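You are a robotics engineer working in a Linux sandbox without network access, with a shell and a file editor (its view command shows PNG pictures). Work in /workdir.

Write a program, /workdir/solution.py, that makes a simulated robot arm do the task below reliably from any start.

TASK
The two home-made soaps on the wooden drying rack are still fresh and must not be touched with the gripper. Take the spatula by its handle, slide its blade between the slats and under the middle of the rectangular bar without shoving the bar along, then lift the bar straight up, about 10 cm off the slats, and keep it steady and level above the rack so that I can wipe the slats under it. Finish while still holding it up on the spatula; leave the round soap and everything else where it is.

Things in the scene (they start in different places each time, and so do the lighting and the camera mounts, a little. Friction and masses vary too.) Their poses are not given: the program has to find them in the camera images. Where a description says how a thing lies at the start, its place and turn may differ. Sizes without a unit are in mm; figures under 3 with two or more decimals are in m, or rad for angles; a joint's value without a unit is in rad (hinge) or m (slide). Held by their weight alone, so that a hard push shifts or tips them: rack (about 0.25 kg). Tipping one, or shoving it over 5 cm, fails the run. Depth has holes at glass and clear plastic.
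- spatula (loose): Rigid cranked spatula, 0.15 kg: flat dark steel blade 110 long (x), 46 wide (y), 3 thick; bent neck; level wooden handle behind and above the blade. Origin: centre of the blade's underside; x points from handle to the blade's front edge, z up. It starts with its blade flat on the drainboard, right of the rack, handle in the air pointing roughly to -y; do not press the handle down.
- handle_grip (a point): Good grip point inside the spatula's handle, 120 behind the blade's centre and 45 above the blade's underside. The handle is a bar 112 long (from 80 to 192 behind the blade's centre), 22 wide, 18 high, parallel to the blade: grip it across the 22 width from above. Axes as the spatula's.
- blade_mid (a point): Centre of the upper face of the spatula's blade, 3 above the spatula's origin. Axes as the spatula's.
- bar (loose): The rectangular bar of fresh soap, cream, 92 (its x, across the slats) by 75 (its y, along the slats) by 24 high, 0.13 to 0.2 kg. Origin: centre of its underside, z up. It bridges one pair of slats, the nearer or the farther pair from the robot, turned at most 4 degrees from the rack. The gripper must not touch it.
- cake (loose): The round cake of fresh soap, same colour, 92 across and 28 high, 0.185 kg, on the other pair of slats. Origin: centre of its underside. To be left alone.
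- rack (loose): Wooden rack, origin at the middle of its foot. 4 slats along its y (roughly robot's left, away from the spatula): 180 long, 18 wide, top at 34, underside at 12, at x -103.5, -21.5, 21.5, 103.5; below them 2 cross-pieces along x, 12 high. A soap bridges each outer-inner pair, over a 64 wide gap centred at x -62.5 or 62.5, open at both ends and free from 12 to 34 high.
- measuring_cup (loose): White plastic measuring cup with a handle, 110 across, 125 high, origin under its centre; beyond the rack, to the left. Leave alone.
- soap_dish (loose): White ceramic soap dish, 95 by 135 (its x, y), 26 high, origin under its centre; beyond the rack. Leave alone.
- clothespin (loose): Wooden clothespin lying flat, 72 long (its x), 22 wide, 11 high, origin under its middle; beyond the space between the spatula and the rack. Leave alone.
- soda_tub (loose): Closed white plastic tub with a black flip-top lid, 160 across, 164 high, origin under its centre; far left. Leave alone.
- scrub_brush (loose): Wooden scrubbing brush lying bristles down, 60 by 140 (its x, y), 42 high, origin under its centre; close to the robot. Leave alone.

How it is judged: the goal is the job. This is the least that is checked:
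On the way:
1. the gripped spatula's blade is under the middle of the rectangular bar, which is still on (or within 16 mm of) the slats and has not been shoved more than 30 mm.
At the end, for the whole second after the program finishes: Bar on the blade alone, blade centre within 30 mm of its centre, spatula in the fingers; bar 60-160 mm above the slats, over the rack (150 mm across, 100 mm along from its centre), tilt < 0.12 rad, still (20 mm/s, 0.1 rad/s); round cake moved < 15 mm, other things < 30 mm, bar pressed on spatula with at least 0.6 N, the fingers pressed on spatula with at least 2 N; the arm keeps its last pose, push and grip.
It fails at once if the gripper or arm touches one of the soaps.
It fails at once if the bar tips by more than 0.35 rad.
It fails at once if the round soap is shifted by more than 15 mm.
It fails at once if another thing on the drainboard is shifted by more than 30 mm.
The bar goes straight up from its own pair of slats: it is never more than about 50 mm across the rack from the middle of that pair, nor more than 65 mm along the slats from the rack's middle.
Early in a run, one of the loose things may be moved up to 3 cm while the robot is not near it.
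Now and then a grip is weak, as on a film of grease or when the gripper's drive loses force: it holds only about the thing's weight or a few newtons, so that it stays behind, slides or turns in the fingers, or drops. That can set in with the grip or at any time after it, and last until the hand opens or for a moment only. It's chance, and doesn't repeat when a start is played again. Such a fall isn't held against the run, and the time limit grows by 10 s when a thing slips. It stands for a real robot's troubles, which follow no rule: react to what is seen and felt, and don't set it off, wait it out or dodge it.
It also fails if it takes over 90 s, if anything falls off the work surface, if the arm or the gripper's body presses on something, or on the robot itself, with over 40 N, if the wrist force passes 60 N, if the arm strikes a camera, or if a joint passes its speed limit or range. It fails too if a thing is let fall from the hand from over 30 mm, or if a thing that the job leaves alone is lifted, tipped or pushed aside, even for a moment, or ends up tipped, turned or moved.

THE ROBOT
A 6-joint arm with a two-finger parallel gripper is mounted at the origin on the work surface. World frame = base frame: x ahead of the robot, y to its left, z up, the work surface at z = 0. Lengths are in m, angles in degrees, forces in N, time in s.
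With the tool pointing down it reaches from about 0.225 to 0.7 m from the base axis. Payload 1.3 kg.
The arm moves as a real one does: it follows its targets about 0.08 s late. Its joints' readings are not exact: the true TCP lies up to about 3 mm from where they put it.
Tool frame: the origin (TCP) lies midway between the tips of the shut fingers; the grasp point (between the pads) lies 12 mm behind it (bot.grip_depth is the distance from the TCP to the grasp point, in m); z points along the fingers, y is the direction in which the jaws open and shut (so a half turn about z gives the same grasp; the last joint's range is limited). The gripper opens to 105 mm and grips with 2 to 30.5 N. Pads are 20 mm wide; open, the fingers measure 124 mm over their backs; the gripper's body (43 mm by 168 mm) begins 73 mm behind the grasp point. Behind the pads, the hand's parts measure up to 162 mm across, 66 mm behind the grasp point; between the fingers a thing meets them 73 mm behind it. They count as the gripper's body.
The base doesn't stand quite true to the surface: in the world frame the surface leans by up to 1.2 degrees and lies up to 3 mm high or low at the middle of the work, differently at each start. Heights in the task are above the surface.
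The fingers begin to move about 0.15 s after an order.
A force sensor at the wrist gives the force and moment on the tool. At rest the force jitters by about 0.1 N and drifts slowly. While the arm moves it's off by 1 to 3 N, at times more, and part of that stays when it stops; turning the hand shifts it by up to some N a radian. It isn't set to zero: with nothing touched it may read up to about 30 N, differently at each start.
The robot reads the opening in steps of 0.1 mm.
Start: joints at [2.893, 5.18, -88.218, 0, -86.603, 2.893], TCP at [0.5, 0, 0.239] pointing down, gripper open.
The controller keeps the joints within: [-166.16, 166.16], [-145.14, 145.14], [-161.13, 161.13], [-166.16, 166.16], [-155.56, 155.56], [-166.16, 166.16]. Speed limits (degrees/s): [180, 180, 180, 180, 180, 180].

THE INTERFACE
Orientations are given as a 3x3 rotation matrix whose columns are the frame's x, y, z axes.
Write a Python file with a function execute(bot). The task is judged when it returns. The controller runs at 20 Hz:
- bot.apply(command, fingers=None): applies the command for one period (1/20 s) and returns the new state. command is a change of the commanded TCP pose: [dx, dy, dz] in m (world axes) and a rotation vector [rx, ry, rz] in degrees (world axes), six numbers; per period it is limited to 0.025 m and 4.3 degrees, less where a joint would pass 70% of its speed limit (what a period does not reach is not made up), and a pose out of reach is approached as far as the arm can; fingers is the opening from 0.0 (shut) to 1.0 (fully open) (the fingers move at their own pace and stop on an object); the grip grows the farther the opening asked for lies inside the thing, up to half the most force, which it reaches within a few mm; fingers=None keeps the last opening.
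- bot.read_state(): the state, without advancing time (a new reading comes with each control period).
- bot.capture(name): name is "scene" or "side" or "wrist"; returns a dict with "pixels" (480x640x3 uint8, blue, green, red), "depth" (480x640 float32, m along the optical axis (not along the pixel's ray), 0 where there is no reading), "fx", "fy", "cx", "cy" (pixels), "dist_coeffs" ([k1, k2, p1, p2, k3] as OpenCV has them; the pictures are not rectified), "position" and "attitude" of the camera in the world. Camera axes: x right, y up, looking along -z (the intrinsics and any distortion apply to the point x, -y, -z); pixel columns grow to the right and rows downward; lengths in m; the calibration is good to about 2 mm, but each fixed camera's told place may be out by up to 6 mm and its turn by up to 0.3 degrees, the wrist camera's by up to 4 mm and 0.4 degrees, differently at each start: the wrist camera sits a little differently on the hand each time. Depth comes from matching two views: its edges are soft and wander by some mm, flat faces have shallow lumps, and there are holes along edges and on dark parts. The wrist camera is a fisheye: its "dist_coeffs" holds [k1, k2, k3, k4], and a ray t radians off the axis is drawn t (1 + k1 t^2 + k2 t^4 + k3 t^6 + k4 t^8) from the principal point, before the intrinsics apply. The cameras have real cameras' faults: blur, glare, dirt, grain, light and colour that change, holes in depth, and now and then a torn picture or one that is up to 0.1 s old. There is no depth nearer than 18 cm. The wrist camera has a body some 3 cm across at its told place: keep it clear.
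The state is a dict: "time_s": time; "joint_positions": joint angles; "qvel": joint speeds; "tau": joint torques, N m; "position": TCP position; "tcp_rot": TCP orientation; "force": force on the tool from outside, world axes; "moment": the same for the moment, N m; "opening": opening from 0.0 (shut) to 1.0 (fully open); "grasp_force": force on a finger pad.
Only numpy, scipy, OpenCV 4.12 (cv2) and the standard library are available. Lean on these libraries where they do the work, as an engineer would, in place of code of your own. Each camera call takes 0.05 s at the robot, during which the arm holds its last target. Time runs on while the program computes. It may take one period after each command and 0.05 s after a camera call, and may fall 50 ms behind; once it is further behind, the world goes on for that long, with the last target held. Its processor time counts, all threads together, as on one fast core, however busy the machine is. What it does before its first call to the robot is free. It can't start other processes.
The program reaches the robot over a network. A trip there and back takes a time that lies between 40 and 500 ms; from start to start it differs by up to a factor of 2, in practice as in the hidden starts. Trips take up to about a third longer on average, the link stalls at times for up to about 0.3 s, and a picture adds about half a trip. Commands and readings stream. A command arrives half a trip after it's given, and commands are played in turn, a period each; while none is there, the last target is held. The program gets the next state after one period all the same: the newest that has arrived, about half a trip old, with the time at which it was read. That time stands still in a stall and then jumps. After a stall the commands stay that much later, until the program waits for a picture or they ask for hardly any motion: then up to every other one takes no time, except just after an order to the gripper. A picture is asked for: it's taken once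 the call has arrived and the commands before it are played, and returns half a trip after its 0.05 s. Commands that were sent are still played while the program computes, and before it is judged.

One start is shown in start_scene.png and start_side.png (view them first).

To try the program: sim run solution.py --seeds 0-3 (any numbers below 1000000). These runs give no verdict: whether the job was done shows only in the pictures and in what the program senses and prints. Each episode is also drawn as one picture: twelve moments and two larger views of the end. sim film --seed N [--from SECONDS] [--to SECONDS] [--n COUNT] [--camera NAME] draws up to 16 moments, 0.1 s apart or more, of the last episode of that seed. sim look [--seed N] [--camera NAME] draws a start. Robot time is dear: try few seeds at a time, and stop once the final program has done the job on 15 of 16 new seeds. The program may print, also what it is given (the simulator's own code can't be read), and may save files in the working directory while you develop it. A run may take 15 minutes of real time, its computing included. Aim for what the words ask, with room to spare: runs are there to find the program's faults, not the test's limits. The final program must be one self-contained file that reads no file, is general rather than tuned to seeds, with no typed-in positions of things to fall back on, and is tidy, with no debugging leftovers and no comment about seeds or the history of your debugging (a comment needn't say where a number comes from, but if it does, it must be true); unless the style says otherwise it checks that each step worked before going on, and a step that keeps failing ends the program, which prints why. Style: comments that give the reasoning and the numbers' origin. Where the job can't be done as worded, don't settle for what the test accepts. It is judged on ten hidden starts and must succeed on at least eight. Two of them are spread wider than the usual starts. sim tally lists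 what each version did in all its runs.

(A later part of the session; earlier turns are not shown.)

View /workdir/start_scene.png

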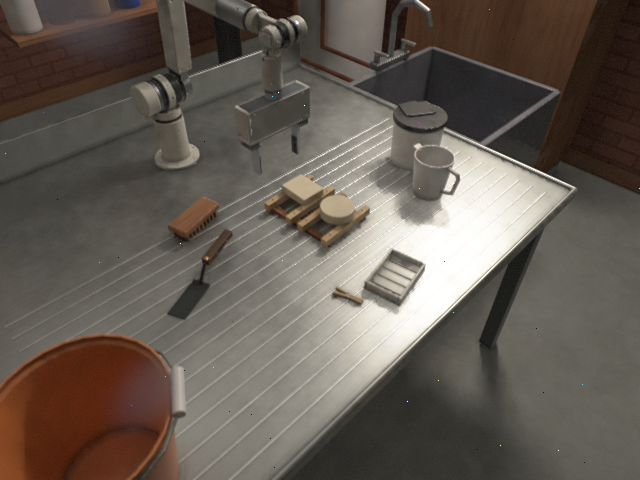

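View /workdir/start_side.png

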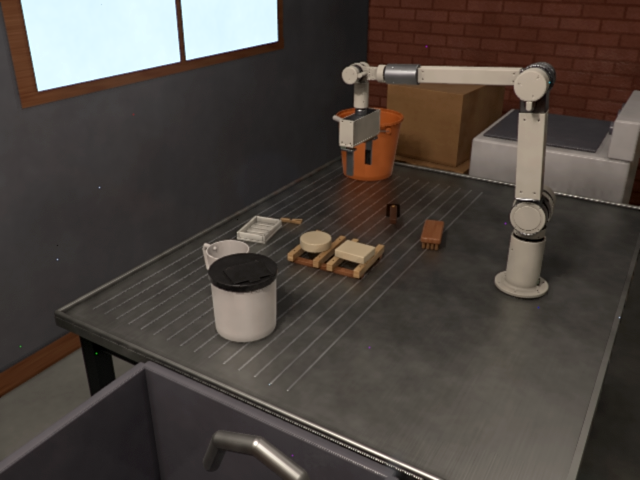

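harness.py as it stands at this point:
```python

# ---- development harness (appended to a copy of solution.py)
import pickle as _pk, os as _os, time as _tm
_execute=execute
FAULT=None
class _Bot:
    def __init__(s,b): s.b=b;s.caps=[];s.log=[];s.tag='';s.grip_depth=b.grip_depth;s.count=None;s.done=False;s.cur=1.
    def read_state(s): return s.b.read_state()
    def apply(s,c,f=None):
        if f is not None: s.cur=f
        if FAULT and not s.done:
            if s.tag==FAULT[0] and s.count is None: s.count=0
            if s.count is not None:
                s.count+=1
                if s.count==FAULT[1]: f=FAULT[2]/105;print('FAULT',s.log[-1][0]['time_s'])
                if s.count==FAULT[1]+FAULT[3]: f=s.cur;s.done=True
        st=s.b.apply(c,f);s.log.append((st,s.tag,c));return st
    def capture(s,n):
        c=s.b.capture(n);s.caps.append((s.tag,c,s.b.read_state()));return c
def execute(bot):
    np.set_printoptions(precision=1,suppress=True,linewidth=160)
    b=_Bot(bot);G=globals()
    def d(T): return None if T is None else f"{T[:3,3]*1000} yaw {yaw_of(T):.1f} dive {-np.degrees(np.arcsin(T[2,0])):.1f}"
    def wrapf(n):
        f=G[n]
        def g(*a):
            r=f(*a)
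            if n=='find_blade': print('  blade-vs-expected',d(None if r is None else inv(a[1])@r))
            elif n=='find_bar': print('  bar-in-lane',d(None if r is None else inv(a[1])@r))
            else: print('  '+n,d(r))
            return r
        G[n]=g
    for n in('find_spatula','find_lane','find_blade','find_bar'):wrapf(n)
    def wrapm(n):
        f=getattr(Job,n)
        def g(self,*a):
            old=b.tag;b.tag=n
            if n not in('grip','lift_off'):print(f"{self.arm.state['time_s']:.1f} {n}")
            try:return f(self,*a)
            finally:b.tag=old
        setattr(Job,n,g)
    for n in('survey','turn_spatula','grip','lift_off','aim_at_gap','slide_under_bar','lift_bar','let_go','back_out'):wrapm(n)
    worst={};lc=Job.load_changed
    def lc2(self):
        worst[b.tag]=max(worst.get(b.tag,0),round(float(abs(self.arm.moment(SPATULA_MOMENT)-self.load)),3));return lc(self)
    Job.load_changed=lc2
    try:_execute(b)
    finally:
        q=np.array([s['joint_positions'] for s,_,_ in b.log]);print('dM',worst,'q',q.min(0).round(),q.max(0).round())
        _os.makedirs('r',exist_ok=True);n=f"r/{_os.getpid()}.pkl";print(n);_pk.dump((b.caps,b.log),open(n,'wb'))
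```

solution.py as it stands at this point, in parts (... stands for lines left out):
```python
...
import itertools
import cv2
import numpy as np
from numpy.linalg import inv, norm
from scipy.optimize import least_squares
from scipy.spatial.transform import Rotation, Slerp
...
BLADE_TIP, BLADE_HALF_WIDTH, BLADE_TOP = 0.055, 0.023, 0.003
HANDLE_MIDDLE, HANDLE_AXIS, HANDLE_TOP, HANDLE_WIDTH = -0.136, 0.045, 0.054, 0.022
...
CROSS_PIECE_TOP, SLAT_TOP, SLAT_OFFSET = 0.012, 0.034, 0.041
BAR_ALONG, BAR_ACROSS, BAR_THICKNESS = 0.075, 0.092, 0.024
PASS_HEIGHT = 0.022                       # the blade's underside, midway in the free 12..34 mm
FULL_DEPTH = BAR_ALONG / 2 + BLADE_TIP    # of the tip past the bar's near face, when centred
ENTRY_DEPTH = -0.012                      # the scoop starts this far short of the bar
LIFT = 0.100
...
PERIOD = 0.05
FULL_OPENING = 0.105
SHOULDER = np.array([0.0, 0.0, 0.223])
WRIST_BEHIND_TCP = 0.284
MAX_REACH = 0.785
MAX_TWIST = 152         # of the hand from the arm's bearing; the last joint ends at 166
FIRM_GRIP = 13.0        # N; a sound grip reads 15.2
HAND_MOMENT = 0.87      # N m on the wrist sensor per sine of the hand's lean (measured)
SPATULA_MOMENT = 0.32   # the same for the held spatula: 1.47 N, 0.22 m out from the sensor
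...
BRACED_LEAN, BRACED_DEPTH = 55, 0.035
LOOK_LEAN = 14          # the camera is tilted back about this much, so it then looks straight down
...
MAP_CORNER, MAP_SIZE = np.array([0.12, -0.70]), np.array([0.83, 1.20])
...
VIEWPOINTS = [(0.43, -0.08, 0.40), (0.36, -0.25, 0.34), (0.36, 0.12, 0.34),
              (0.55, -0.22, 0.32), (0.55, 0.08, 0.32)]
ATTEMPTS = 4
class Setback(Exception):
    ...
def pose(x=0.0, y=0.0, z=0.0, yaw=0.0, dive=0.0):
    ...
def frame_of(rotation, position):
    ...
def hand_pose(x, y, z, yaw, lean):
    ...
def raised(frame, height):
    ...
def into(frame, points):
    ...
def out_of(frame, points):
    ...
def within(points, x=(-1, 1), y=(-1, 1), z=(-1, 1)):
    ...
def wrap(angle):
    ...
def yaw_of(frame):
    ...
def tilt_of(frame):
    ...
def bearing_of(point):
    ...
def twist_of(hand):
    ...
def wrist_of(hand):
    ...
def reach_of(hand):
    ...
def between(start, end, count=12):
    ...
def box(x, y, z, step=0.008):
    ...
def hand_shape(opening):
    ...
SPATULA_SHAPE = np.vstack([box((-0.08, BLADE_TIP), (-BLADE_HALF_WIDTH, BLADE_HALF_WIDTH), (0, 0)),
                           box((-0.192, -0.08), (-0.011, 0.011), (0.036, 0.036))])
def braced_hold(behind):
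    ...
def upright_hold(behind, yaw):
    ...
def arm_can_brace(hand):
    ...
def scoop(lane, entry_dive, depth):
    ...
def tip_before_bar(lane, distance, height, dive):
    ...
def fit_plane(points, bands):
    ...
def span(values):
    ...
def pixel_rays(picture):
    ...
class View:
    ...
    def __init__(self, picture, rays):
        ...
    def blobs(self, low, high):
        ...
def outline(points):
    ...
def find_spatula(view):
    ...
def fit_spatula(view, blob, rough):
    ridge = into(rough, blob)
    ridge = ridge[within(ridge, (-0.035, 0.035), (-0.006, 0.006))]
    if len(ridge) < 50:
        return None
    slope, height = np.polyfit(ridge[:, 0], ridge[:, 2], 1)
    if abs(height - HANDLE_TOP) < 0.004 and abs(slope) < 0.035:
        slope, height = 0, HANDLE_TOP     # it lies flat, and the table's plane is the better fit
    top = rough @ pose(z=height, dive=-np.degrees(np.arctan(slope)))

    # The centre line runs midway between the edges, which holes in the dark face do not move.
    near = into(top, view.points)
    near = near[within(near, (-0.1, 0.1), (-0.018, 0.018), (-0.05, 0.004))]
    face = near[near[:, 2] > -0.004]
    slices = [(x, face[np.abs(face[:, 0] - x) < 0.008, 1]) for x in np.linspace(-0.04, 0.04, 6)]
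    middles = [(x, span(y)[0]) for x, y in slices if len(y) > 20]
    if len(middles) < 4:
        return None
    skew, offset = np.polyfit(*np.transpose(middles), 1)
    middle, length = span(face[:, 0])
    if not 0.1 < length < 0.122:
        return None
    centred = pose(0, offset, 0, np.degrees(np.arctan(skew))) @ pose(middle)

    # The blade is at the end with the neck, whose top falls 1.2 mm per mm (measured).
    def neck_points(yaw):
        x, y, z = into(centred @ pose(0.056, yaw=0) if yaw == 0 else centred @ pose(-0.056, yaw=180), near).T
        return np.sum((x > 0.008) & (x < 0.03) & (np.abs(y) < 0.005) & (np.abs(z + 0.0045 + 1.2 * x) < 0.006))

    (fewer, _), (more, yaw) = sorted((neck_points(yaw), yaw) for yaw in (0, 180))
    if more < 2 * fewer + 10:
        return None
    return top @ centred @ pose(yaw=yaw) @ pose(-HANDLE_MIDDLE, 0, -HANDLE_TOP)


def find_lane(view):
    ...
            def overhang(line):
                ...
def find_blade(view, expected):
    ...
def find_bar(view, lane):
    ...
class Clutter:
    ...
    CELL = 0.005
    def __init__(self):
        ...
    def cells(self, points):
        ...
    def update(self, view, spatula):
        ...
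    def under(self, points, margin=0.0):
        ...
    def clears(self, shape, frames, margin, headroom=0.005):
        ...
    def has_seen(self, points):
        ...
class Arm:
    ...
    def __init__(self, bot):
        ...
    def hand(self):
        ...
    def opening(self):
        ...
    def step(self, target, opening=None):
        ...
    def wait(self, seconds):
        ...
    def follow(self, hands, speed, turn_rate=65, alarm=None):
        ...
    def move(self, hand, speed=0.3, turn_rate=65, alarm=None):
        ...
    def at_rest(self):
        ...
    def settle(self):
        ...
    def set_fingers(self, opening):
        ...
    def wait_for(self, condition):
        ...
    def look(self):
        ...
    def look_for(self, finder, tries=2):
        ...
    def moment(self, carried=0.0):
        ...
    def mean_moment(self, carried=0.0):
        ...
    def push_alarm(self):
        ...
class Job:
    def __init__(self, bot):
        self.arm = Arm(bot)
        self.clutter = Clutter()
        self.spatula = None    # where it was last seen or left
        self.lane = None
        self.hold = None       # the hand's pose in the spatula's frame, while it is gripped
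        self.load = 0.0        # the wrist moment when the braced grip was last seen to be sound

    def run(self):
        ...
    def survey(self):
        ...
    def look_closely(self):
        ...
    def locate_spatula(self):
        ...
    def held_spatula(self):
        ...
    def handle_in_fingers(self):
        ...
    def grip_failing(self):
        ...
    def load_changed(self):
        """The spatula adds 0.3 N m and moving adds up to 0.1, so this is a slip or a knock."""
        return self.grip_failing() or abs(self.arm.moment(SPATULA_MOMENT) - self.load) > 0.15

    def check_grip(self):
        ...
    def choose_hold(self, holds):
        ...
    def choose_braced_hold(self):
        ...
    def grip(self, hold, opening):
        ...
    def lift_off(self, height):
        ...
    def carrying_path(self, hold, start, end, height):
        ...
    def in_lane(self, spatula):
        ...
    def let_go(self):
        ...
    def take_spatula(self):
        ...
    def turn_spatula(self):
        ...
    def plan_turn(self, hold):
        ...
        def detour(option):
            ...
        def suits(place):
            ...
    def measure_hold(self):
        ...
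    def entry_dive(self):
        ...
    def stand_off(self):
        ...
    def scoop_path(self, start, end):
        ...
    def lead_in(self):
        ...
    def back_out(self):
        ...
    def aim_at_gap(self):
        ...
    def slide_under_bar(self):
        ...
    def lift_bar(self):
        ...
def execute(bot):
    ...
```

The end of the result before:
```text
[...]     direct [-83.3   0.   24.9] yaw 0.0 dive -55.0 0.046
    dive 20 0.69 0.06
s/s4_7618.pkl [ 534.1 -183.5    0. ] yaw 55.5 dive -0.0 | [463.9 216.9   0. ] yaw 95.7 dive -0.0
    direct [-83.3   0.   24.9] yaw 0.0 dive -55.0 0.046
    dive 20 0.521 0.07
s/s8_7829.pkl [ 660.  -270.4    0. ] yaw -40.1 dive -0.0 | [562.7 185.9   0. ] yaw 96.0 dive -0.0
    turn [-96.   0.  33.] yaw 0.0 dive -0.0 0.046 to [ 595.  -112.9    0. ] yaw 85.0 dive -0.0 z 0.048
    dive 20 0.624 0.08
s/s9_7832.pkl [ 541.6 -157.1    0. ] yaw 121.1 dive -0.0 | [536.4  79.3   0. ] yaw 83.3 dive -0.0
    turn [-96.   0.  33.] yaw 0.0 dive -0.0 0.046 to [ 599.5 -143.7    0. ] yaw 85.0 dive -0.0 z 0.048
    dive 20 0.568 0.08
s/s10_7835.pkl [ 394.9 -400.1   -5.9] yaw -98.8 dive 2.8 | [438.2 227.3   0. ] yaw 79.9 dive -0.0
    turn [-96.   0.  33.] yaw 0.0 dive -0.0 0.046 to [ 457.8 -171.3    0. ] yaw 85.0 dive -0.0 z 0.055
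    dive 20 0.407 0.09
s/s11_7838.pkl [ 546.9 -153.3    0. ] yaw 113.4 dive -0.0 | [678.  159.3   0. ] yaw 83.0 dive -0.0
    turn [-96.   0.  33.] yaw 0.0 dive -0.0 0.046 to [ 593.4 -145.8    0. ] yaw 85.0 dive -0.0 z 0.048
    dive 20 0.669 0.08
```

```bash
cd /workdir; python3 - <<'E'
s=open('solution.py').read()
s=s.replace("into(centred @ pose(0.056, yaw=0) if yaw == 0 else centred @ pose(-0.056, yaw=180), near).T","into(centred @ pose(yaw=yaw) @ pose(0.056), near).T")
s=s.replace("""    slope, height = np.polyfit(ridge[:, 0], ridge[:, 2], 1)
""","""    plane = fit_plane(ridge, (0.015, 0.005, 0.003))
    slope, height = plane[2, 0] / plane[0, 0], plane[2, 3]
""")
open('solution.py','w').write(s)
E
cat > go.sh <<'E'
#!/bin/bash
# go.sh seeds [fault]
cat solution.py harness.py > x.py
[ -n "$2" ] && echo "FAULT=$2" >> x.py
sim run x.py --seeds $1
E
chmod +x go.sh; ./go.sh 1,4,6,7
```

```text
seed 1: ran (38.08 s, 0.19 s of it while the program computed)
  peaks (forces smoothed over 0.04 s; joint_speed as a share of its limit): {'wrist_N': 3.59, 'joint_speed': 0.45}
  printed:
    0.0 survey
      find_spatula [ 422.7 -118.5    0. ] yaw 144.9 dive -0.0
      find_lane [665.6 133.3   0. ] yaw 99.2 dive -0.0
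      find_spatula [ 447.  -137.2    0. ] yaw 144.9 dive -0.0
    5.6 turn_spatula
    13.8 let_go
      find_spatula [532.8 -96.8   0. ] yaw 84.5 dive -0.0
      blade-vs-expected [-1.3  1.4 -0. ] yaw -0.0 dive 0.2
    24.6 aim_at_gap
      blade-vs-expected [ 0.3 -0.4  1.5] yaw 0.0 dive 0.0
      find_lane [666.5 125.4   0. ] yaw 99.1 dive -0.0
    27.5 slide_under_bar
      bar-in-lane [-0.2 -0.9 34. ] yaw -0.0 dive -0.1
    32.0 lift_bar
      bar-in-lane [-2.4 -1.9 49.7] yaw 0.0 dive 1.3
      bar-in-lane [ -2.7  -2.1 134.3] yaw -0.0 dive 0.2
    Holding the bar 100 mm above the slats, 0.2 degrees from level.
    dM {'aim_at_gap': 0.088, 'slide_under_bar': 0.116, 'lift_bar': 0.043} q [ -38.  -12.  -91.   -2. -107. -143.] [  3.  66. -23.  55. -65.  78.]
    r/17868.pkl
seed 4: ran (32.54 s, 0.21 s of it while the program computed)
  peaks (forces smoothed over 0.04 s; joint_speed as a share of its limit): {'wrist_N': 3.59, 'joint_speed': 0.38}
  printed:
    0.0 survey
      find_spatula [ 632.3 -338.3    0. ] yaw -107.2 dive -0.0
      find_lane [635.8 232.7   0. ] yaw 81.4 dive -0.0
      find_spatula [ 648.4 -352.4    0. ] yaw -107.1 dive -0.0
    4.9 turn_spatula
    12.3 let_go
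      find_spatula [ 717.9 -132.3    0. ] yaw 65.2 dive -0.0
      blade-vs-expected [-1.1 -0.1  3.6] yaw -0.0 dive 0.2
    19.9 aim_at_gap
      blade-vs-expected [0.2 0.1 0.1] yaw -0.0 dive -0.1
      find_lane [637.4 231.8   0. ] yaw 81.6 dive -0.0
    22.7 slide_under_bar
      bar-in-lane [ 0.9 -2.4 33.9] yaw -0.0 dive -0.0
    27.0 lift_bar
      bar-in-lane [-0.7 -3.1 55.7] yaw -0.0 dive -1.1
      bar-in-lane [ -1.   -3.3 134.3] yaw -0.0 dive -0.0
    Holding the bar 100 mm above the slats, 0.0 degrees from level.
    dM {'aim_at_gap': 0.068, 'slide_under_bar': 0.065, 'lift_bar': 0.043} q [ -35.  -12.  -89.  -14.  -94. -115.] [  3.  62. -42.  61. -72.  99.]
    r/17870.pkl
seed 6: ran (22.17 s, 0.21 s of it while the program computed)
  peaks (forces smoothed over 0.04 s; joint_speed as a share of its limit): {'wrist_N': 3.54, 'joint_speed': 0.47}
  printed:
    0.0 survey
      find_spatula [553.8 -63.8   0. ] yaw 52.3 dive -0.0
      find_lane [587.   69.2   0. ] yaw 87.6 dive -0.0
      find_spatula [555.9 -66.9   0. ] yaw 52.2 dive -0.0
      blade-vs-expected [-4.2 -1.7 -0.8] yaw -0.0 dive 0.8
    9.4 aim_at_gap
      blade-vs-expected [-0.1 -0.1  1.1] yaw -0.0 dive -0.0
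      find_lane [590.9  65.7   0. ] yaw 87.2 dive -0.0
    12.0 slide_under_bar
      bar-in-lane [-1.2 -2.5 33.9] yaw -0.0 dive -0.0
    16.4 lift_bar
      bar-in-lane [-1.9 -3.4 48.2] yaw -0.0 dive 2.5
      bar-in-lane [ -2.4  -3.5 134.1] yaw -0.0 dive 0.0
    Holding the bar 100 mm above the slats, 0.0 degrees from level.
    dM {'aim_at_gap': 0.12, 'slide_under_bar': 0.095, 'lift_bar': 0.043} q [ -42.  -12. -104.    0.  -98. -125.] [  3.  44. -66.  60. -70.   3.]
    r/17869.pkl
seed 7: ran (23.24 s, 0.21 s of it while the program computed)
  peaks (forces smoothed over 0.04 s; joint_speed as a share of its limit): {'wrist_N': 3.61, 'joint_speed': 0.48}
  printed:
    0.0 survey
      find_spatula [ 445.5 -139.7    0. ] yaw 111.7 dive -0.0
      find_lane [691.3 162.4   0. ] yaw 84.6 dive -0.0
      find_spatula [ 432.8 -150.6    0. ] yaw 111.8 dive -0.0
      blade-vs-expected [-3.   0.3 -1.8] yaw -0.0 dive 2.1
    9.8 aim_at_gap
      blade-vs-expected [ 0.5  0.8 -0.1] yaw -0.0 dive -0.4
      find_lane [694.5 158.6   0. ] yaw 84.1 dive -0.0
    13.2 slide_under_bar
      bar-in-lane [-0.6 -1.8 33.9] yaw 0.0 dive 0.0
    17.6 lift_bar
      bar-in-lane [-1.8 -2.2 53.2] yaw -0.0 dive 0.5
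      bar-in-lane [ -1.9  -2.8 134.8] yaw -0.0 dive 0.0
    Holding the bar 101 mm above the slats, 0.1 degrees from level.
    dM {'aim_at_gap': 0.142, 'slide_under_bar': 0.136, 'lift_bar': 0.04} q [ -38.  -14.  -90.    0. -119. -150.] [  3.  60. -54.  60. -82.   3.]
    r/17871.pkl
seed 1 drawn, picture: /workdir/pics/film_23_1.png
seed 4 drawn, picture: /workdir/pics/film_23_4.png
seed 6 drawn, picture: /workdir/pics/film_23_6.png
seed 7 drawn, picture: /workdir/pics/film_23_7.png
4 run
```

View /workdir/pics/film_23_7.png

View /workdir/pics/film_23_1.png

```bash
cd /workdir; sim tally | tail -4; cat > pl.py <<'E'
import pickle,sys,numpy as np,cv2
rows=[]
for f in sys.argv[1:]:
    caps,log=pickle.load(open(f,'rb'));im=np.full((260,1600,3),255,np.uint8)
    for y in(-.1,0,.1,.2,.3,.4,.5,.6):cv2.line(im,(0,int(200-y*300)),(1600,int(200-y*300)),(210,210,210))
    T=log[-1][0]['time_s'];last=None
    for s,tag,c in log:
        R=s['tcp_rot'];M=R.T@s['moment'];m=-M[1]-1.19*R[2,0];x=int(s['time_s']/T*1590)
        cv2.circle(im,(x,int(200-(m+.2)*300)),1,(0,0,255),-1);cv2.circle(im,(x,int(250-s['grasp_force']*2)),1,(255,0,0),-1)
        if tag!=last:cv2.putText(im,tag[:10],(x,12+12*(len(tag)%3)),0,.4,(0,0,0));cv2.line(im,(x,0),(x,260),(0,160,0));last=tag
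    rows.append(im)
cv2.imwrite('v.png',np.vstack(rows))
E
python3 pl.py r/17868.pkl r/17870.pkl r/17869.pkl r/17871.pkl
```

View /workdir/v.png

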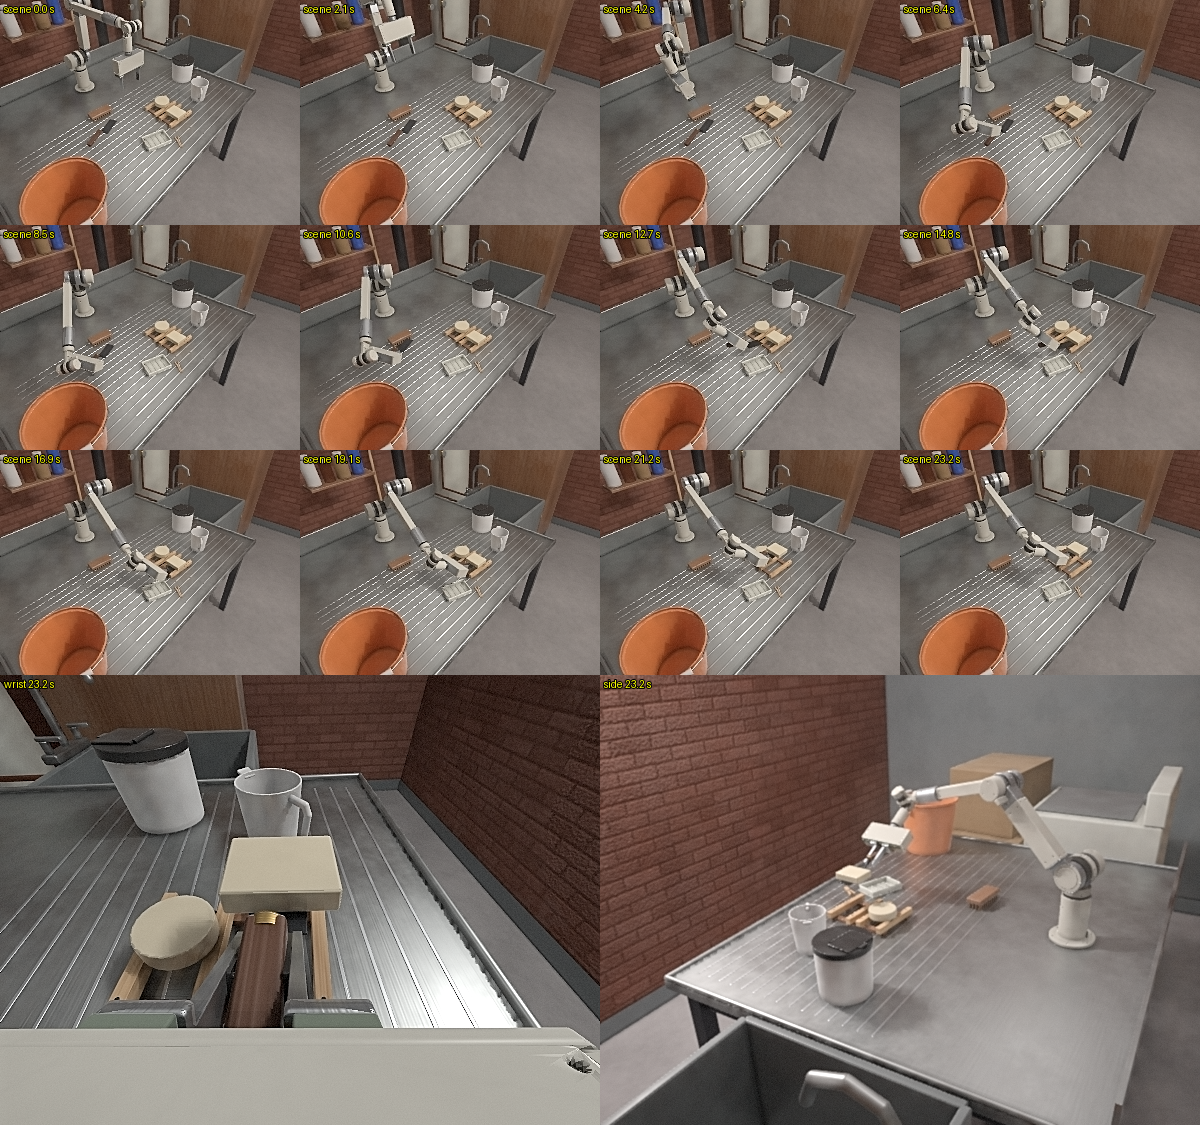

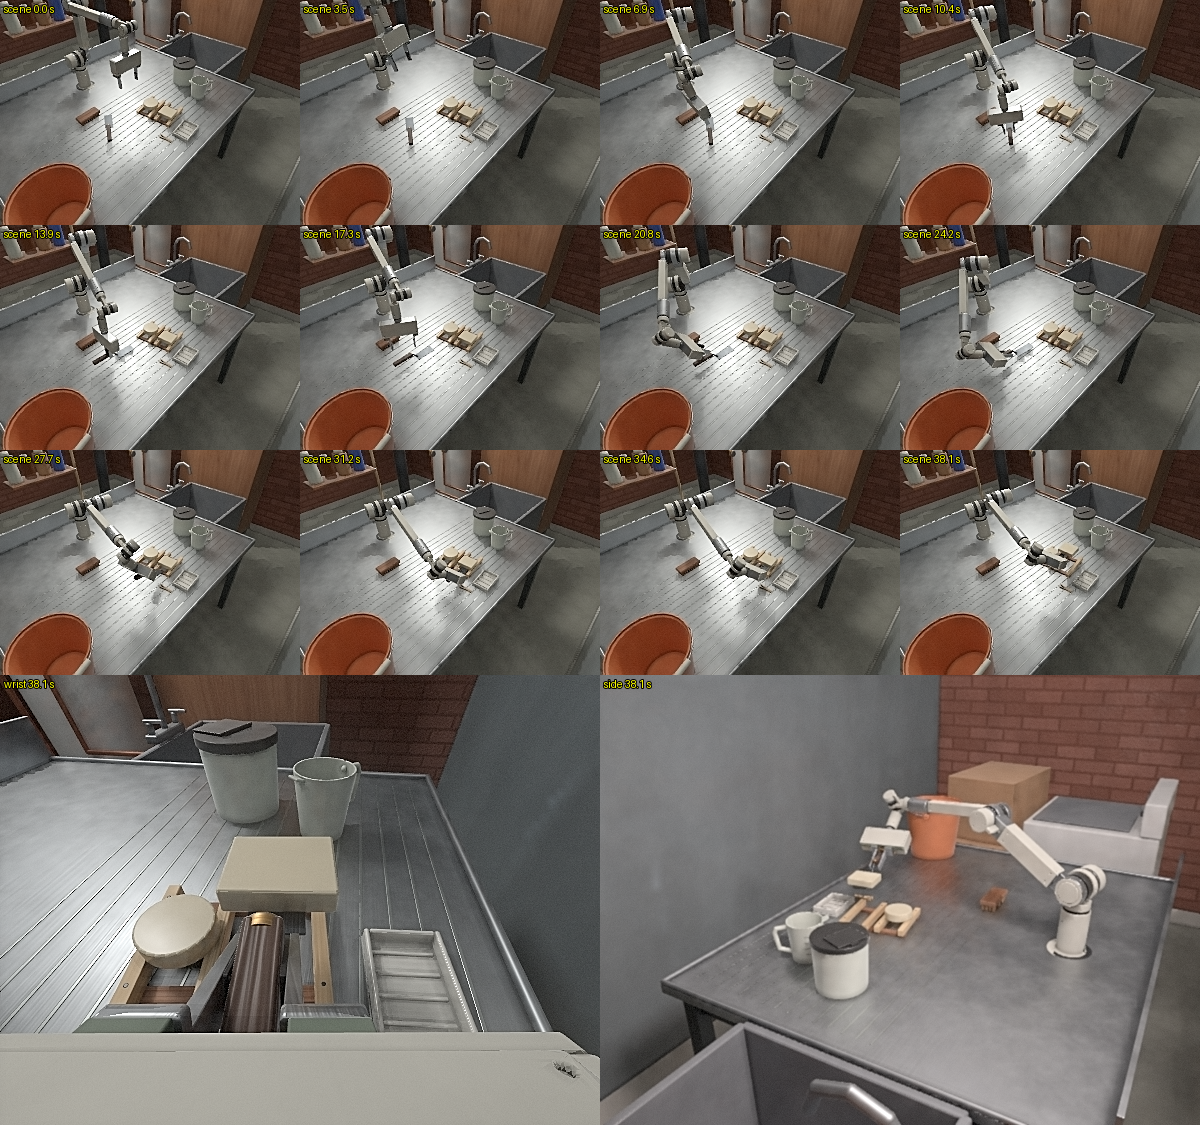

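```text
version 6, y.py: 12 runs, on seeds 1-12; peak wrist force 1 N, highest fall 0 mm, largest shift of a thing to be left alone 0 mm
version 7, x.py: 2 runs, on seeds 0; peak wrist force 3 N, highest fall 0 mm, largest shift of a thing to be left alone 0 mm
version 8, x.py: 4 runs, on seeds 1,4,6-7; peak wrist force 4 N, highest fall 0 mm, largest shift of a thing to be left alone 0 mm
The program as it stands hasn't run.
```

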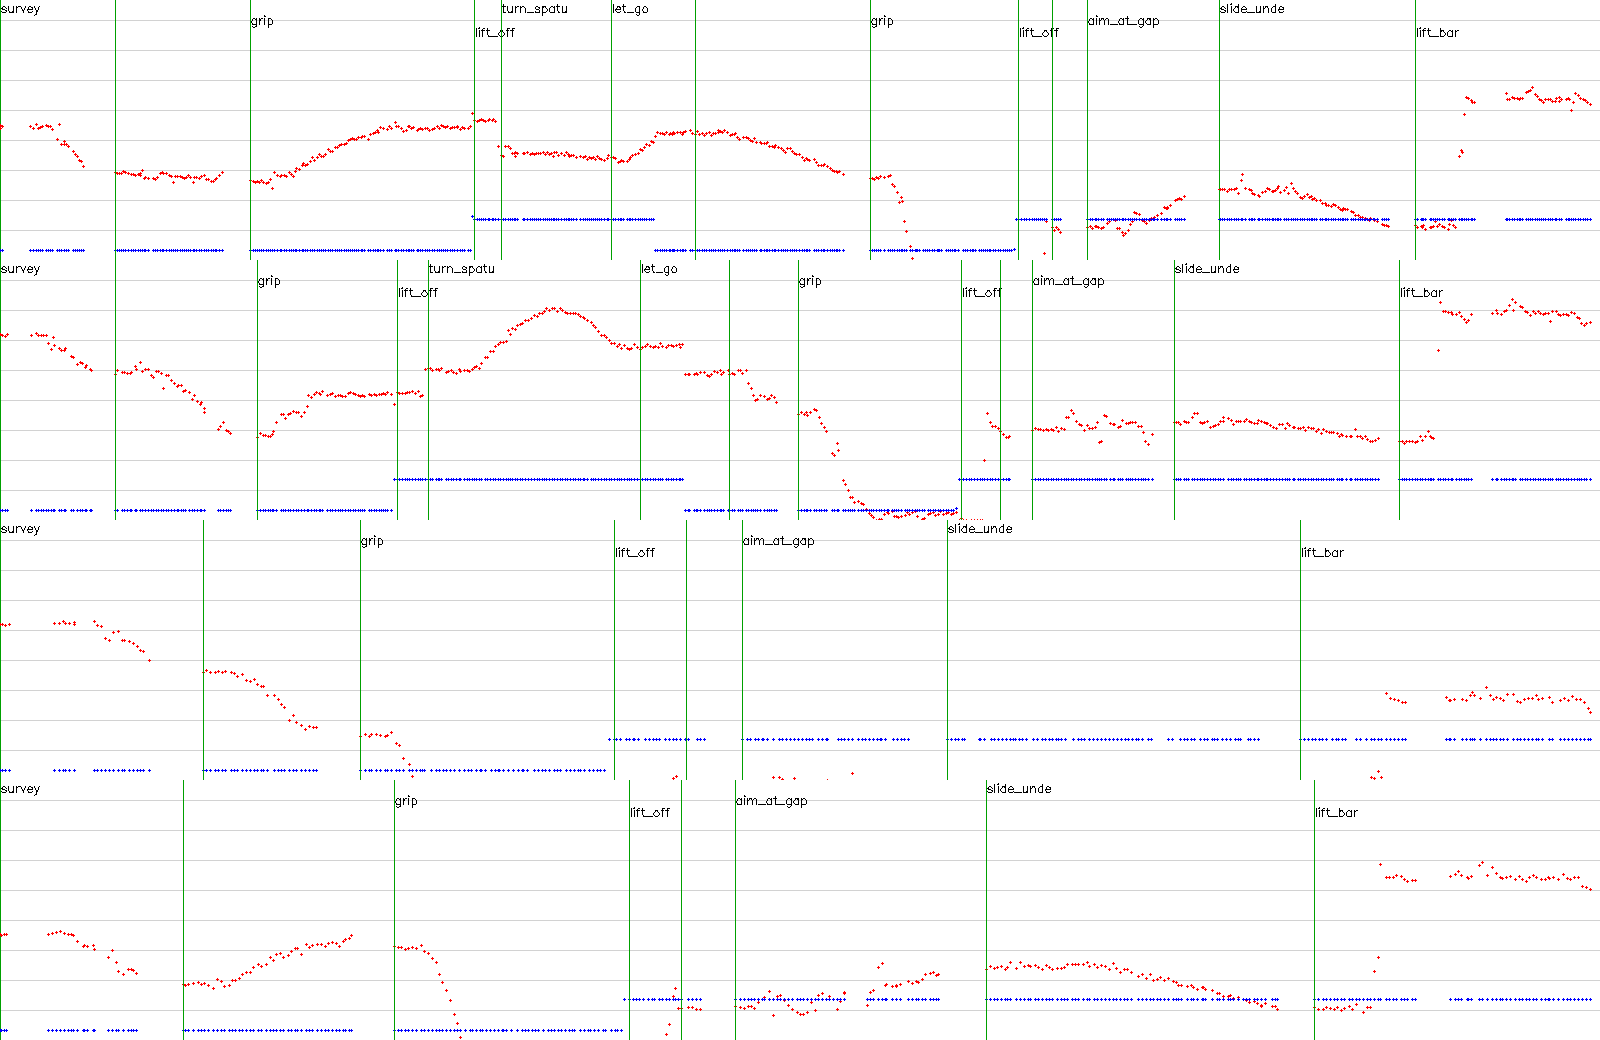

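```bash
cd /workdir; python3 - <<'E'
s=open('solution.py').read()
s=s.replace('''        """The spatula adds 0.3 N m and moving adds up to 0.1, so this is a slip or a knock."""
        return self.grip_failing() or abs(self.arm.moment(SPATULA_MOMENT) - self.load) > 0.15
''','''        """Whether the spatula has slipped or struck something.

        It adds 0.3 N m at the wrist, and moving adds brief peaks of under 0.1.  Turning the hand
        also shifts the sensor, by up to 0.15 N m over the scoop, so slow changes are followed.
        """
        change = self.arm.moment(SPATULA_MOMENT) - self.load
        self.load += np.clip(change, -0.006, 0.006)
        return self.grip_failing() or abs(change) > 0.13
''')
s=s.replace("# the wrist moment when the braced grip was last seen to be sound","# the wrist moment to expect while the braced grip is sound")
open('solution.py','w').write(s)
h=open('harness.py').read()
h=h.replace("def read_state(s): return s.b.read_state()","""def spoof(s,st):
        if FAULT and FAULT[4] and s.count is not None and s.count>=FAULT[1] and not s.done and abs(st['opening']*105-22)<1.5: st=dict(st,grasp_force=15.2)
        return st
    def read_state(s): return s.spoof(s.b.read_state())""")
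h=h.replace("        if FAULT and not s.done:","        if FAULT and s.count is not None and s.count>=FAULT[1] and f is not None: s.done=True\n        if FAULT and not s.done:")
h=h.replace("s.log.append((st,s.tag,c));return st","s.log.append((st,s.tag,c));return s.spoof(st)")
open('harness.py','w').write(h)
E
./go.sh 2 "('lift_bar',1,21.6,999,1)"; ./go.sh 3 "('slide_under_bar',42,21.8,999,1)"
```

```text
seed 2: ran (23.83 s, 0.2 s of it while the program computed)
  peaks (forces smoothed over 0.04 s; joint_speed as a share of its limit): {'wrist_N': 3.49, 'joint_speed': 0.47}
  printed:
    0.0 survey
      find_spatula [486.6 -96.6   0. ] yaw 94.7 dive -0.0
      find_lane [674.7 217.    0. ] yaw 81.4 dive -0.0
      find_spatula [ 491.1 -100.2    0. ] yaw 94.9 dive -0.0
      blade-vs-expected [-1.6 -0.5 -4.6] yaw -0.0 dive 2.6
    10.2 aim_at_gap
      blade-vs-expected [ 0.3  0.8 -0.6] yaw -0.0 dive 0.2
      find_lane [678.5 213.9   0. ] yaw 81.1 dive -0.0
    13.2 slide_under_bar
      bar-in-lane [ 1.1  1.4 34. ] yaw 0.0 dive -0.1
    17.7 lift_bar
    FAULT 17.1
      bar-in-lane [-0.8 -0.1 57.6] yaw 0.0 dive -2.1
      bar-in-lane [ -0.    0.2 134.1] yaw -0.0 dive 0.0
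    Holding the bar 100 mm above the slats, 0.1 degrees from level.
    dM {'aim_at_gap': 0.071, 'slide_under_bar': 0.031, 'lift_bar': 0.035} q [ -38.  -15.  -90.    0. -106. -139.] [  3.  53. -65.  63. -75.   3.]
    r/21932.pkl
seed 2 drawn, picture: /workdir/pics/film_24_2.png
1 run
seed 3: ran (31.67 s, 0.3 s of it while the program computed)
  peaks (forces smoothed over 0.04 s; joint_speed as a share of its limit): {'wrist_N': 5.51, 'joint_speed': 0.48}
  printed:
    0.0 survey
      find_spatula [ 648.3 -153.     0. ] yaw 74.9 dive -0.0
      find_lane [483.1 175.5   0. ] yaw 91.8 dive -0.0
      find_spatula [ 672.1 -165.6    0. ] yaw 74.1 dive -0.0
      blade-vs-expected None
      blade-vs-expected None
    Setback at 9.8 s: the blade is not where the grip should hold it.
    9.8 let_go
      find_spatula [ 672.1 -165.2    0. ] yaw 74.3 dive -0.0
      blade-vs-expected [-3.9  0.1 -0.9] yaw -0.0 dive 0.9
    18.1 aim_at_gap
      blade-vs-expected [-0.7 -0.3  0.6] yaw -0.0 dive -0.2
      find_lane [484.7 171.5   0. ] yaw 91.6 dive -0.0
    21.5 slide_under_bar
    FAULT 23.5583
      bar-in-lane [-1.2 -1.9 34. ] yaw -0.0 dive -0.1
    26.1 lift_bar
      bar-in-lane [-2.3 -3.  50.1] yaw 0.0 dive 1.9
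      bar-in-lane [ -2.3  -3.5 134.1] yaw 0.0 dive 0.1
    Holding the bar 100 mm above the slats, 0.1 degrees from level.
    dM {'aim_at_gap': 0.074, 'slide_under_bar': 0.47, 'lift_bar': 0.03} q [ -38.  -16.  -99.    0. -102. -131.] [  3.  69. -37.  56. -79.   3.]
    r/22915.pkl
seed 3 drawn, picture: /workdir/pics/film_25_3.png
1 run
```

```bash
cd /workdir; cat > rv.py <<'E'
import pickle,cv2,numpy as np,sys
caps,log=pickle.load(open(sys.argv[1],'rb'))
sel=[int(x) for x in sys.argv[2:]] or range(len(caps))
a=[]
for i in sel:
    t,c,s=caps[i];d=c['depth'];lo,hi=.17,.45
    dv=cv2.applyColorMap(np.clip((d-lo)/(hi-lo)*255,0,255).astype(np.uint8),cv2.COLORMAP_TURBO); dv[d==0]=0
    a.append(np.hstack([cv2.putText(c['pixels'].copy(),f"{i} {t} {s['time_s']:.1f}",(5,20),0,.7,(0,255,255),2),dv]))
if len(a)>3:
    a=[cv2.resize(x,None,fx=.7,fy=.7) for x in a]
    if len(a)%2:a.append(a[0]*0)
    a=[np.hstack(a[i:i+2]) for i in range(0,len(a),2)]
cv2.imwrite('v.png',np.vstack(a))
E
cat > tr.py <<'E'
import pickle,numpy as np,sys
np.set_printoptions(precision=3,suppress=True,linewidth=160)
caps,log=pickle.load(open(sys.argv[1],'rb'))
t0,t1=map(float,sys.argv[2:4]);st=int(sys.argv[4]) if len(sys.argv)>4 else 1
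for s,tag,_ in log[::st]:
    if t0<s['time_s']<t1: print(round(s['time_s'],2),tag,(s['position']*1000).round(1),round(np.degrees(np.arcsin(s['tcp_rot'][2,0])),1),s['force'].round(1),s['tcp_rot'].T@s['moment'],round(s['grasp_force'],2),round(s['opening']*105,2))
E
python3 tr.py r/21932.pkl 17 20 6; python3 tr.py r/22915.pkl 7 10 3;  python3 tr.py r/22915.pkl 21.5 26 2; python3 rv.py r/22915.pkl 3 4 6
```

View /workdir/v.png

```text
17.05 slide_under_bar [663.3 122.7  45.3] 57.4 [ -0.7  -1.6 -10. ] [ 0.036 -0.651  0.127] 15.26 21.45
18.03 lift_bar [665.8 130.4  45.2] 59.0 [ -0.8  -2.  -10.3] [ 0.042 -0.656  0.134] 15.26 21.45
18.33 lift_bar [665.8 130.4  45.3] 59.1 [ -0.7  -1.8 -10.4] [ 0.035 -0.656  0.132] 15.26 21.45
18.63 lift_bar [664.7 131.8  49.4] 59.6 [ -0.7  -1.6 -10.7] [ 0.038 -0.666  0.135] 6.77 21.8
18.93 lift_bar [665.7 129.9  61.7] 60.2 [ -0.8  -1.6 -12.4] [ 0.038 -1.081  0.122] 6.81 21.8
19.84 lift_bar [665.9 128.9  74.6] 61.0 [ -0.6  -1.8 -12. ] [ 0.031 -1.086  0.131] 6.81 21.8
7.06 grip [ 648.7 -246.3   20.8] 56.0 [ 1.7 -0.4  0.9] [-0.019 -0.4    0.017] 0.0 46.03
7.19 grip [ 648.8 -246.4   20.8] 56.0 [ 1.4 -0.4  0.8] [-0.022 -0.405  0.017] 0.0 46.03
7.32 grip [ 648.8 -246.4   20.8] 56.0 [ 1.5 -0.4  0.7] [-0.024 -0.406  0.012] 0.0 46.03
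7.51 grip [ 648.7 -246.4   20.8] 56.0 [ 1.5 -0.5  0.6] [-0.021 -0.399  0.017] 0.0 46.03
7.62 grip [ 648.7 -246.4   20.8] 56.0 [ 1.6 -0.5  0.8] [-0.019 -0.397  0.013] 0.0 30.26
7.81 lift_off [ 648.9 -246.2   20.8] 56.0 [ 1.3 -0.9  1.2] [-0.017 -0.384  0.024] 15.24 21.68
7.97 lift_off [ 648.9 -246.    20.8] 56.0 [ 1.7 -0.7  1.3] [-0.016 -0.385  0.024] 15.24 21.68
8.12 lift_off [ 649.  -245.9   20.8] 56.0 [ 1.6 -0.9  1.2] [-0.014 -0.373  0.02 ] 15.24 21.68
8.25 lift_off [ 648.8 -245.8   21.5] 56.0 [ 1.4  0.1 -1. ] [-0.03  -0.591  0.018] 15.25 21.68
8.4 lift_off [ 648.9 -246.1   30.2] 55.9 [ 1.4 -1.4 -0.3] [-0.033 -0.678  0.027] 15.25 21.68
8.54  [ 648.9 -246.    39.5] 55.9 [ 2.1 -0.5 -0.9] [-0.024 -0.677  0.018] 15.25 21.68
8.72  [ 648.9 -245.9   45.8] 55.9 [ 1.5 -0.1 -0.8] [-0.025 -0.673  0.019] 15.25 21.68
9.22  [ 648.6 -245.5   45.9] 56.0 [ 1.9 -0.  -1. ] [-0.024 -0.686  0.017] 15.25 21.8
9.81 let_go [ 648.5 -245.9   45.9] 56.0 [ 1.6 -0.3 -0.9] [-0.022 -0.693  0.02 ] 15.25 21.8
9.95 let_go [ 648.4 -246.    45.9] 56.0 [ 1.7 -0.3 -0.7] [-0.02  -0.685  0.013] 15.25 21.8
21.62 slide_under_bar [486.7 -37.7 146.7] 36.6 [ 1.6 -0.7 -1. ] [-0.012 -0.51   0.014] 15.25 21.68
21.69 slide_under_bar [486.7 -37.6 146.7] 36.6 [ 1.8 -0.3 -0.7] [-0.015 -0.508  0.018] 15.25 21.68
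21.77 slide_under_bar [486.7 -37.6 146.6] 36.6 [ 1.8 -0.5 -0.6] [-0.015 -0.507  0.019] 15.25 21.68
21.92 slide_under_bar [486.8 -36.8 145.5] 36.5 [ 1.7 -0.2 -0.9] [-0.028 -0.509  0.017] 15.25 21.68
21.98 slide_under_bar [486.7 -36.  144.5] 36.5 [ 1.5 -0.3 -0.8] [-0.006 -0.5    0.014] 15.25 21.68
22.09 slide_under_bar [487.1 -32.3 139.8] 36.4 [ 1.7 -0.9 -1.1] [-0.007 -0.511  0.019] 15.25 21.68
22.22 slide_under_bar [487.1 -25.1 130.5] 36.4 [ 1.3 -0.4 -1.5] [-0.01  -0.501  0.017] 15.25 21.68
22.32 slide_under_bar [487.  -19.2 122.2] 36.4 [ 0.5  0.2 -1.1] [-0.015 -0.506  0.014] 15.25 21.68
22.42 slide_under_bar [486.9 -13.9 114.7] 36.4 [ 1.4 -0.3 -0.6] [-0.025 -0.504  0.016] 15.25 21.68
22.52 slide_under_bar [486.8 -10.4 109.7] 36.4 [ 1.8 -0.3 -0.9] [-0.022 -0.505  0.018] 15.25 21.68
22.61 slide_under_bar [487.   -9.4 108.3] 36.4 [ 1.8 -0.5 -0.9] [-0.015 -0.508  0.019] 15.25 21.68
22.71 slide_under_bar [487.4  -9.3 108.2] 36.3 [ 1.6 -0.4 -0.6] [-0.012 -0.506  0.019] 15.25 21.68
22.82 slide_under_bar [487.7  -8.5 107.1] 36.3 [ 1.6 -0.7 -0.5] [-0.017 -0.501  0.015] 15.25 21.68
22.89 slide_under_bar [487.6  -6.9 105. ] 36.3 [ 1.2 -0.2 -0.6] [-0.024 -0.506  0.014] 15.25 21.68
23.0 slide_under_bar [487.3  -3.8 101. ] 36.4 [ 2.1 -0.7 -1.3] [-0.023 -0.505  0.015] 15.25 21.68
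23.12 slide_under_bar [487.2  -0.5  96.8] 36.4 [ 1.7 -0.  -1.2] [-0.02  -0.501  0.015] 15.25 21.68
23.21 slide_under_bar [487.2   2.   93.6] 36.4 [ 1.9 -0.3 -0.4] [-0.024 -0.501  0.02 ] 15.25 21.68
23.32 slide_under_bar [487.2   5.3  90.2] 36.6 [ 2.6 -0.5 -0.4] [-0.023 -0.496  0.017] 15.25 21.68
23.41 slide_under_bar [487.2   8.2  87.2] 37.3 [ 2.  -0.7 -1.1] [-0.024 -0.53   0.016] 15.25 21.68
23.5 slide_under_bar [487.1  11.3  84.1] 38.0 [ 2.1 -0.8 -1.4] [-0.014 -0.525  0.018] 15.25 21.68
23.59 slide_under_bar [487.1  14.5  81.3] 38.8 [ 1.7 -0.3 -1.4] [-0.02  -0.534  0.017] 15.25 21.68
23.71 slide_under_bar [487.   18.6  77.8] 39.8 [ 1.6 -0.7 -0.7] [-0.024 -0.54   0.015] 15.25 21.68
23.8 slide_under_bar [487.   21.6  75.2] 40.5 [ 1.8  0.3 -1.2] [-0.017 -0.551  0.011] 15.25 21.68
23.91 slide_under_bar [487.   25.1  72.2] 41.4 [ 2.   0.3 -0.6] [-0.019 -0.556  0.02 ] 15.25 21.68
24.02 slide_under_bar [487.   28.6  69.3] 42.4 [ 2.3  0.1 -0.7] [-0.02  -0.57   0.018] 15.25 21.68
24.11 slide_under_bar [487.   31.7  66.9] 43.1 [ 1.7  0.1 -0.7] [-0.017 -0.553  0.019] 6.09 21.91
24.19 slide_under_bar [487.1  34.4  64.8] 43.8 [ 3.2 -2.3 -3.2] [-0.207 -1.045  0.019] 4.94 21.91
24.32 slide_under_bar [487.1  38.8  61.8] 44.9 [ 2.1 -0.4 -1. ] [-0.026 -0.585  0.015] 4.79 21.91
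24.39 slide_under_bar [487.   41.4  60.2] 45.6 [ 1.8 -0.4 -0.9] [-0.027 -0.603  0.016] 4.79 21.91
24.49 slide_under_bar [486.9  44.9  58.1] 46.5 [ 1.3 -0.4 -0.2] [-0.024 -0.613  0.015] 4.79 21.91
24.62 slide_under_bar [486.7  50.1  55.6] 47.6 [ 1.9 -0.3 -0.3] [-0.025 -0.62   0.018] 4.79 21.91
24.69 slide_under_bar [486.6  53.4  54.2] 48.2 [ 2.3 -1.1 -0.1] [-0.014 -0.627  0.019] 4.79 21.91
24.8 slide_under_bar [486.5  58.2  52.3] 49.2 [ 1.6 -0.5 -0.7] [-0.024 -0.635  0.019] 4.79 21.91
24.91 slide_under_bar [486.3  62.9  50.5] 50.2 [ 1.8 -0.5 -0.8] [-0.018 -0.644  0.012] 4.79 21.91
25.02 slide_under_bar [486.2  67.5  48.9] 51.1 [ 1.7  0.2 -0.3] [-0.021 -0.646  0.016] 4.79 21.91
25.12 slide_under_bar [486.1  71.8  47.6] 52.0 [ 2.   0.1 -1.2] [-0.02  -0.655  0.016] 4.79 21.91
25.18 slide_under_bar [486.   74.3  46.9] 52.6 [ 2.  -0.2 -0.9] [-0.025 -0.671  0.017] 4.79 21.91
25.31 slide_under_bar [485.9  80.1  45.4] 53.8 [ 1.5 -1.3 -0.2] [-0.027 -0.673  0.013] 4.79 21.91
25.42 slide_under_bar [485.8  84.8  44.3] 54.8 [ 1.6  0.2 -0.7] [-0.024 -0.682  0.021] 4.79 21.91
25.49 slide_under_bar [485.7  87.9  43.7] 55.4 [ 1.6 -1.  -0.9] [-0.025 -0.683  0.013] 4.79 21.91
25.61 slide_under_bar [485.5  91.3  43. ] 56.1 [ 1.6 -0.5 -0.8] [-0.018 -0.691  0.017] 4.79 21.91
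```

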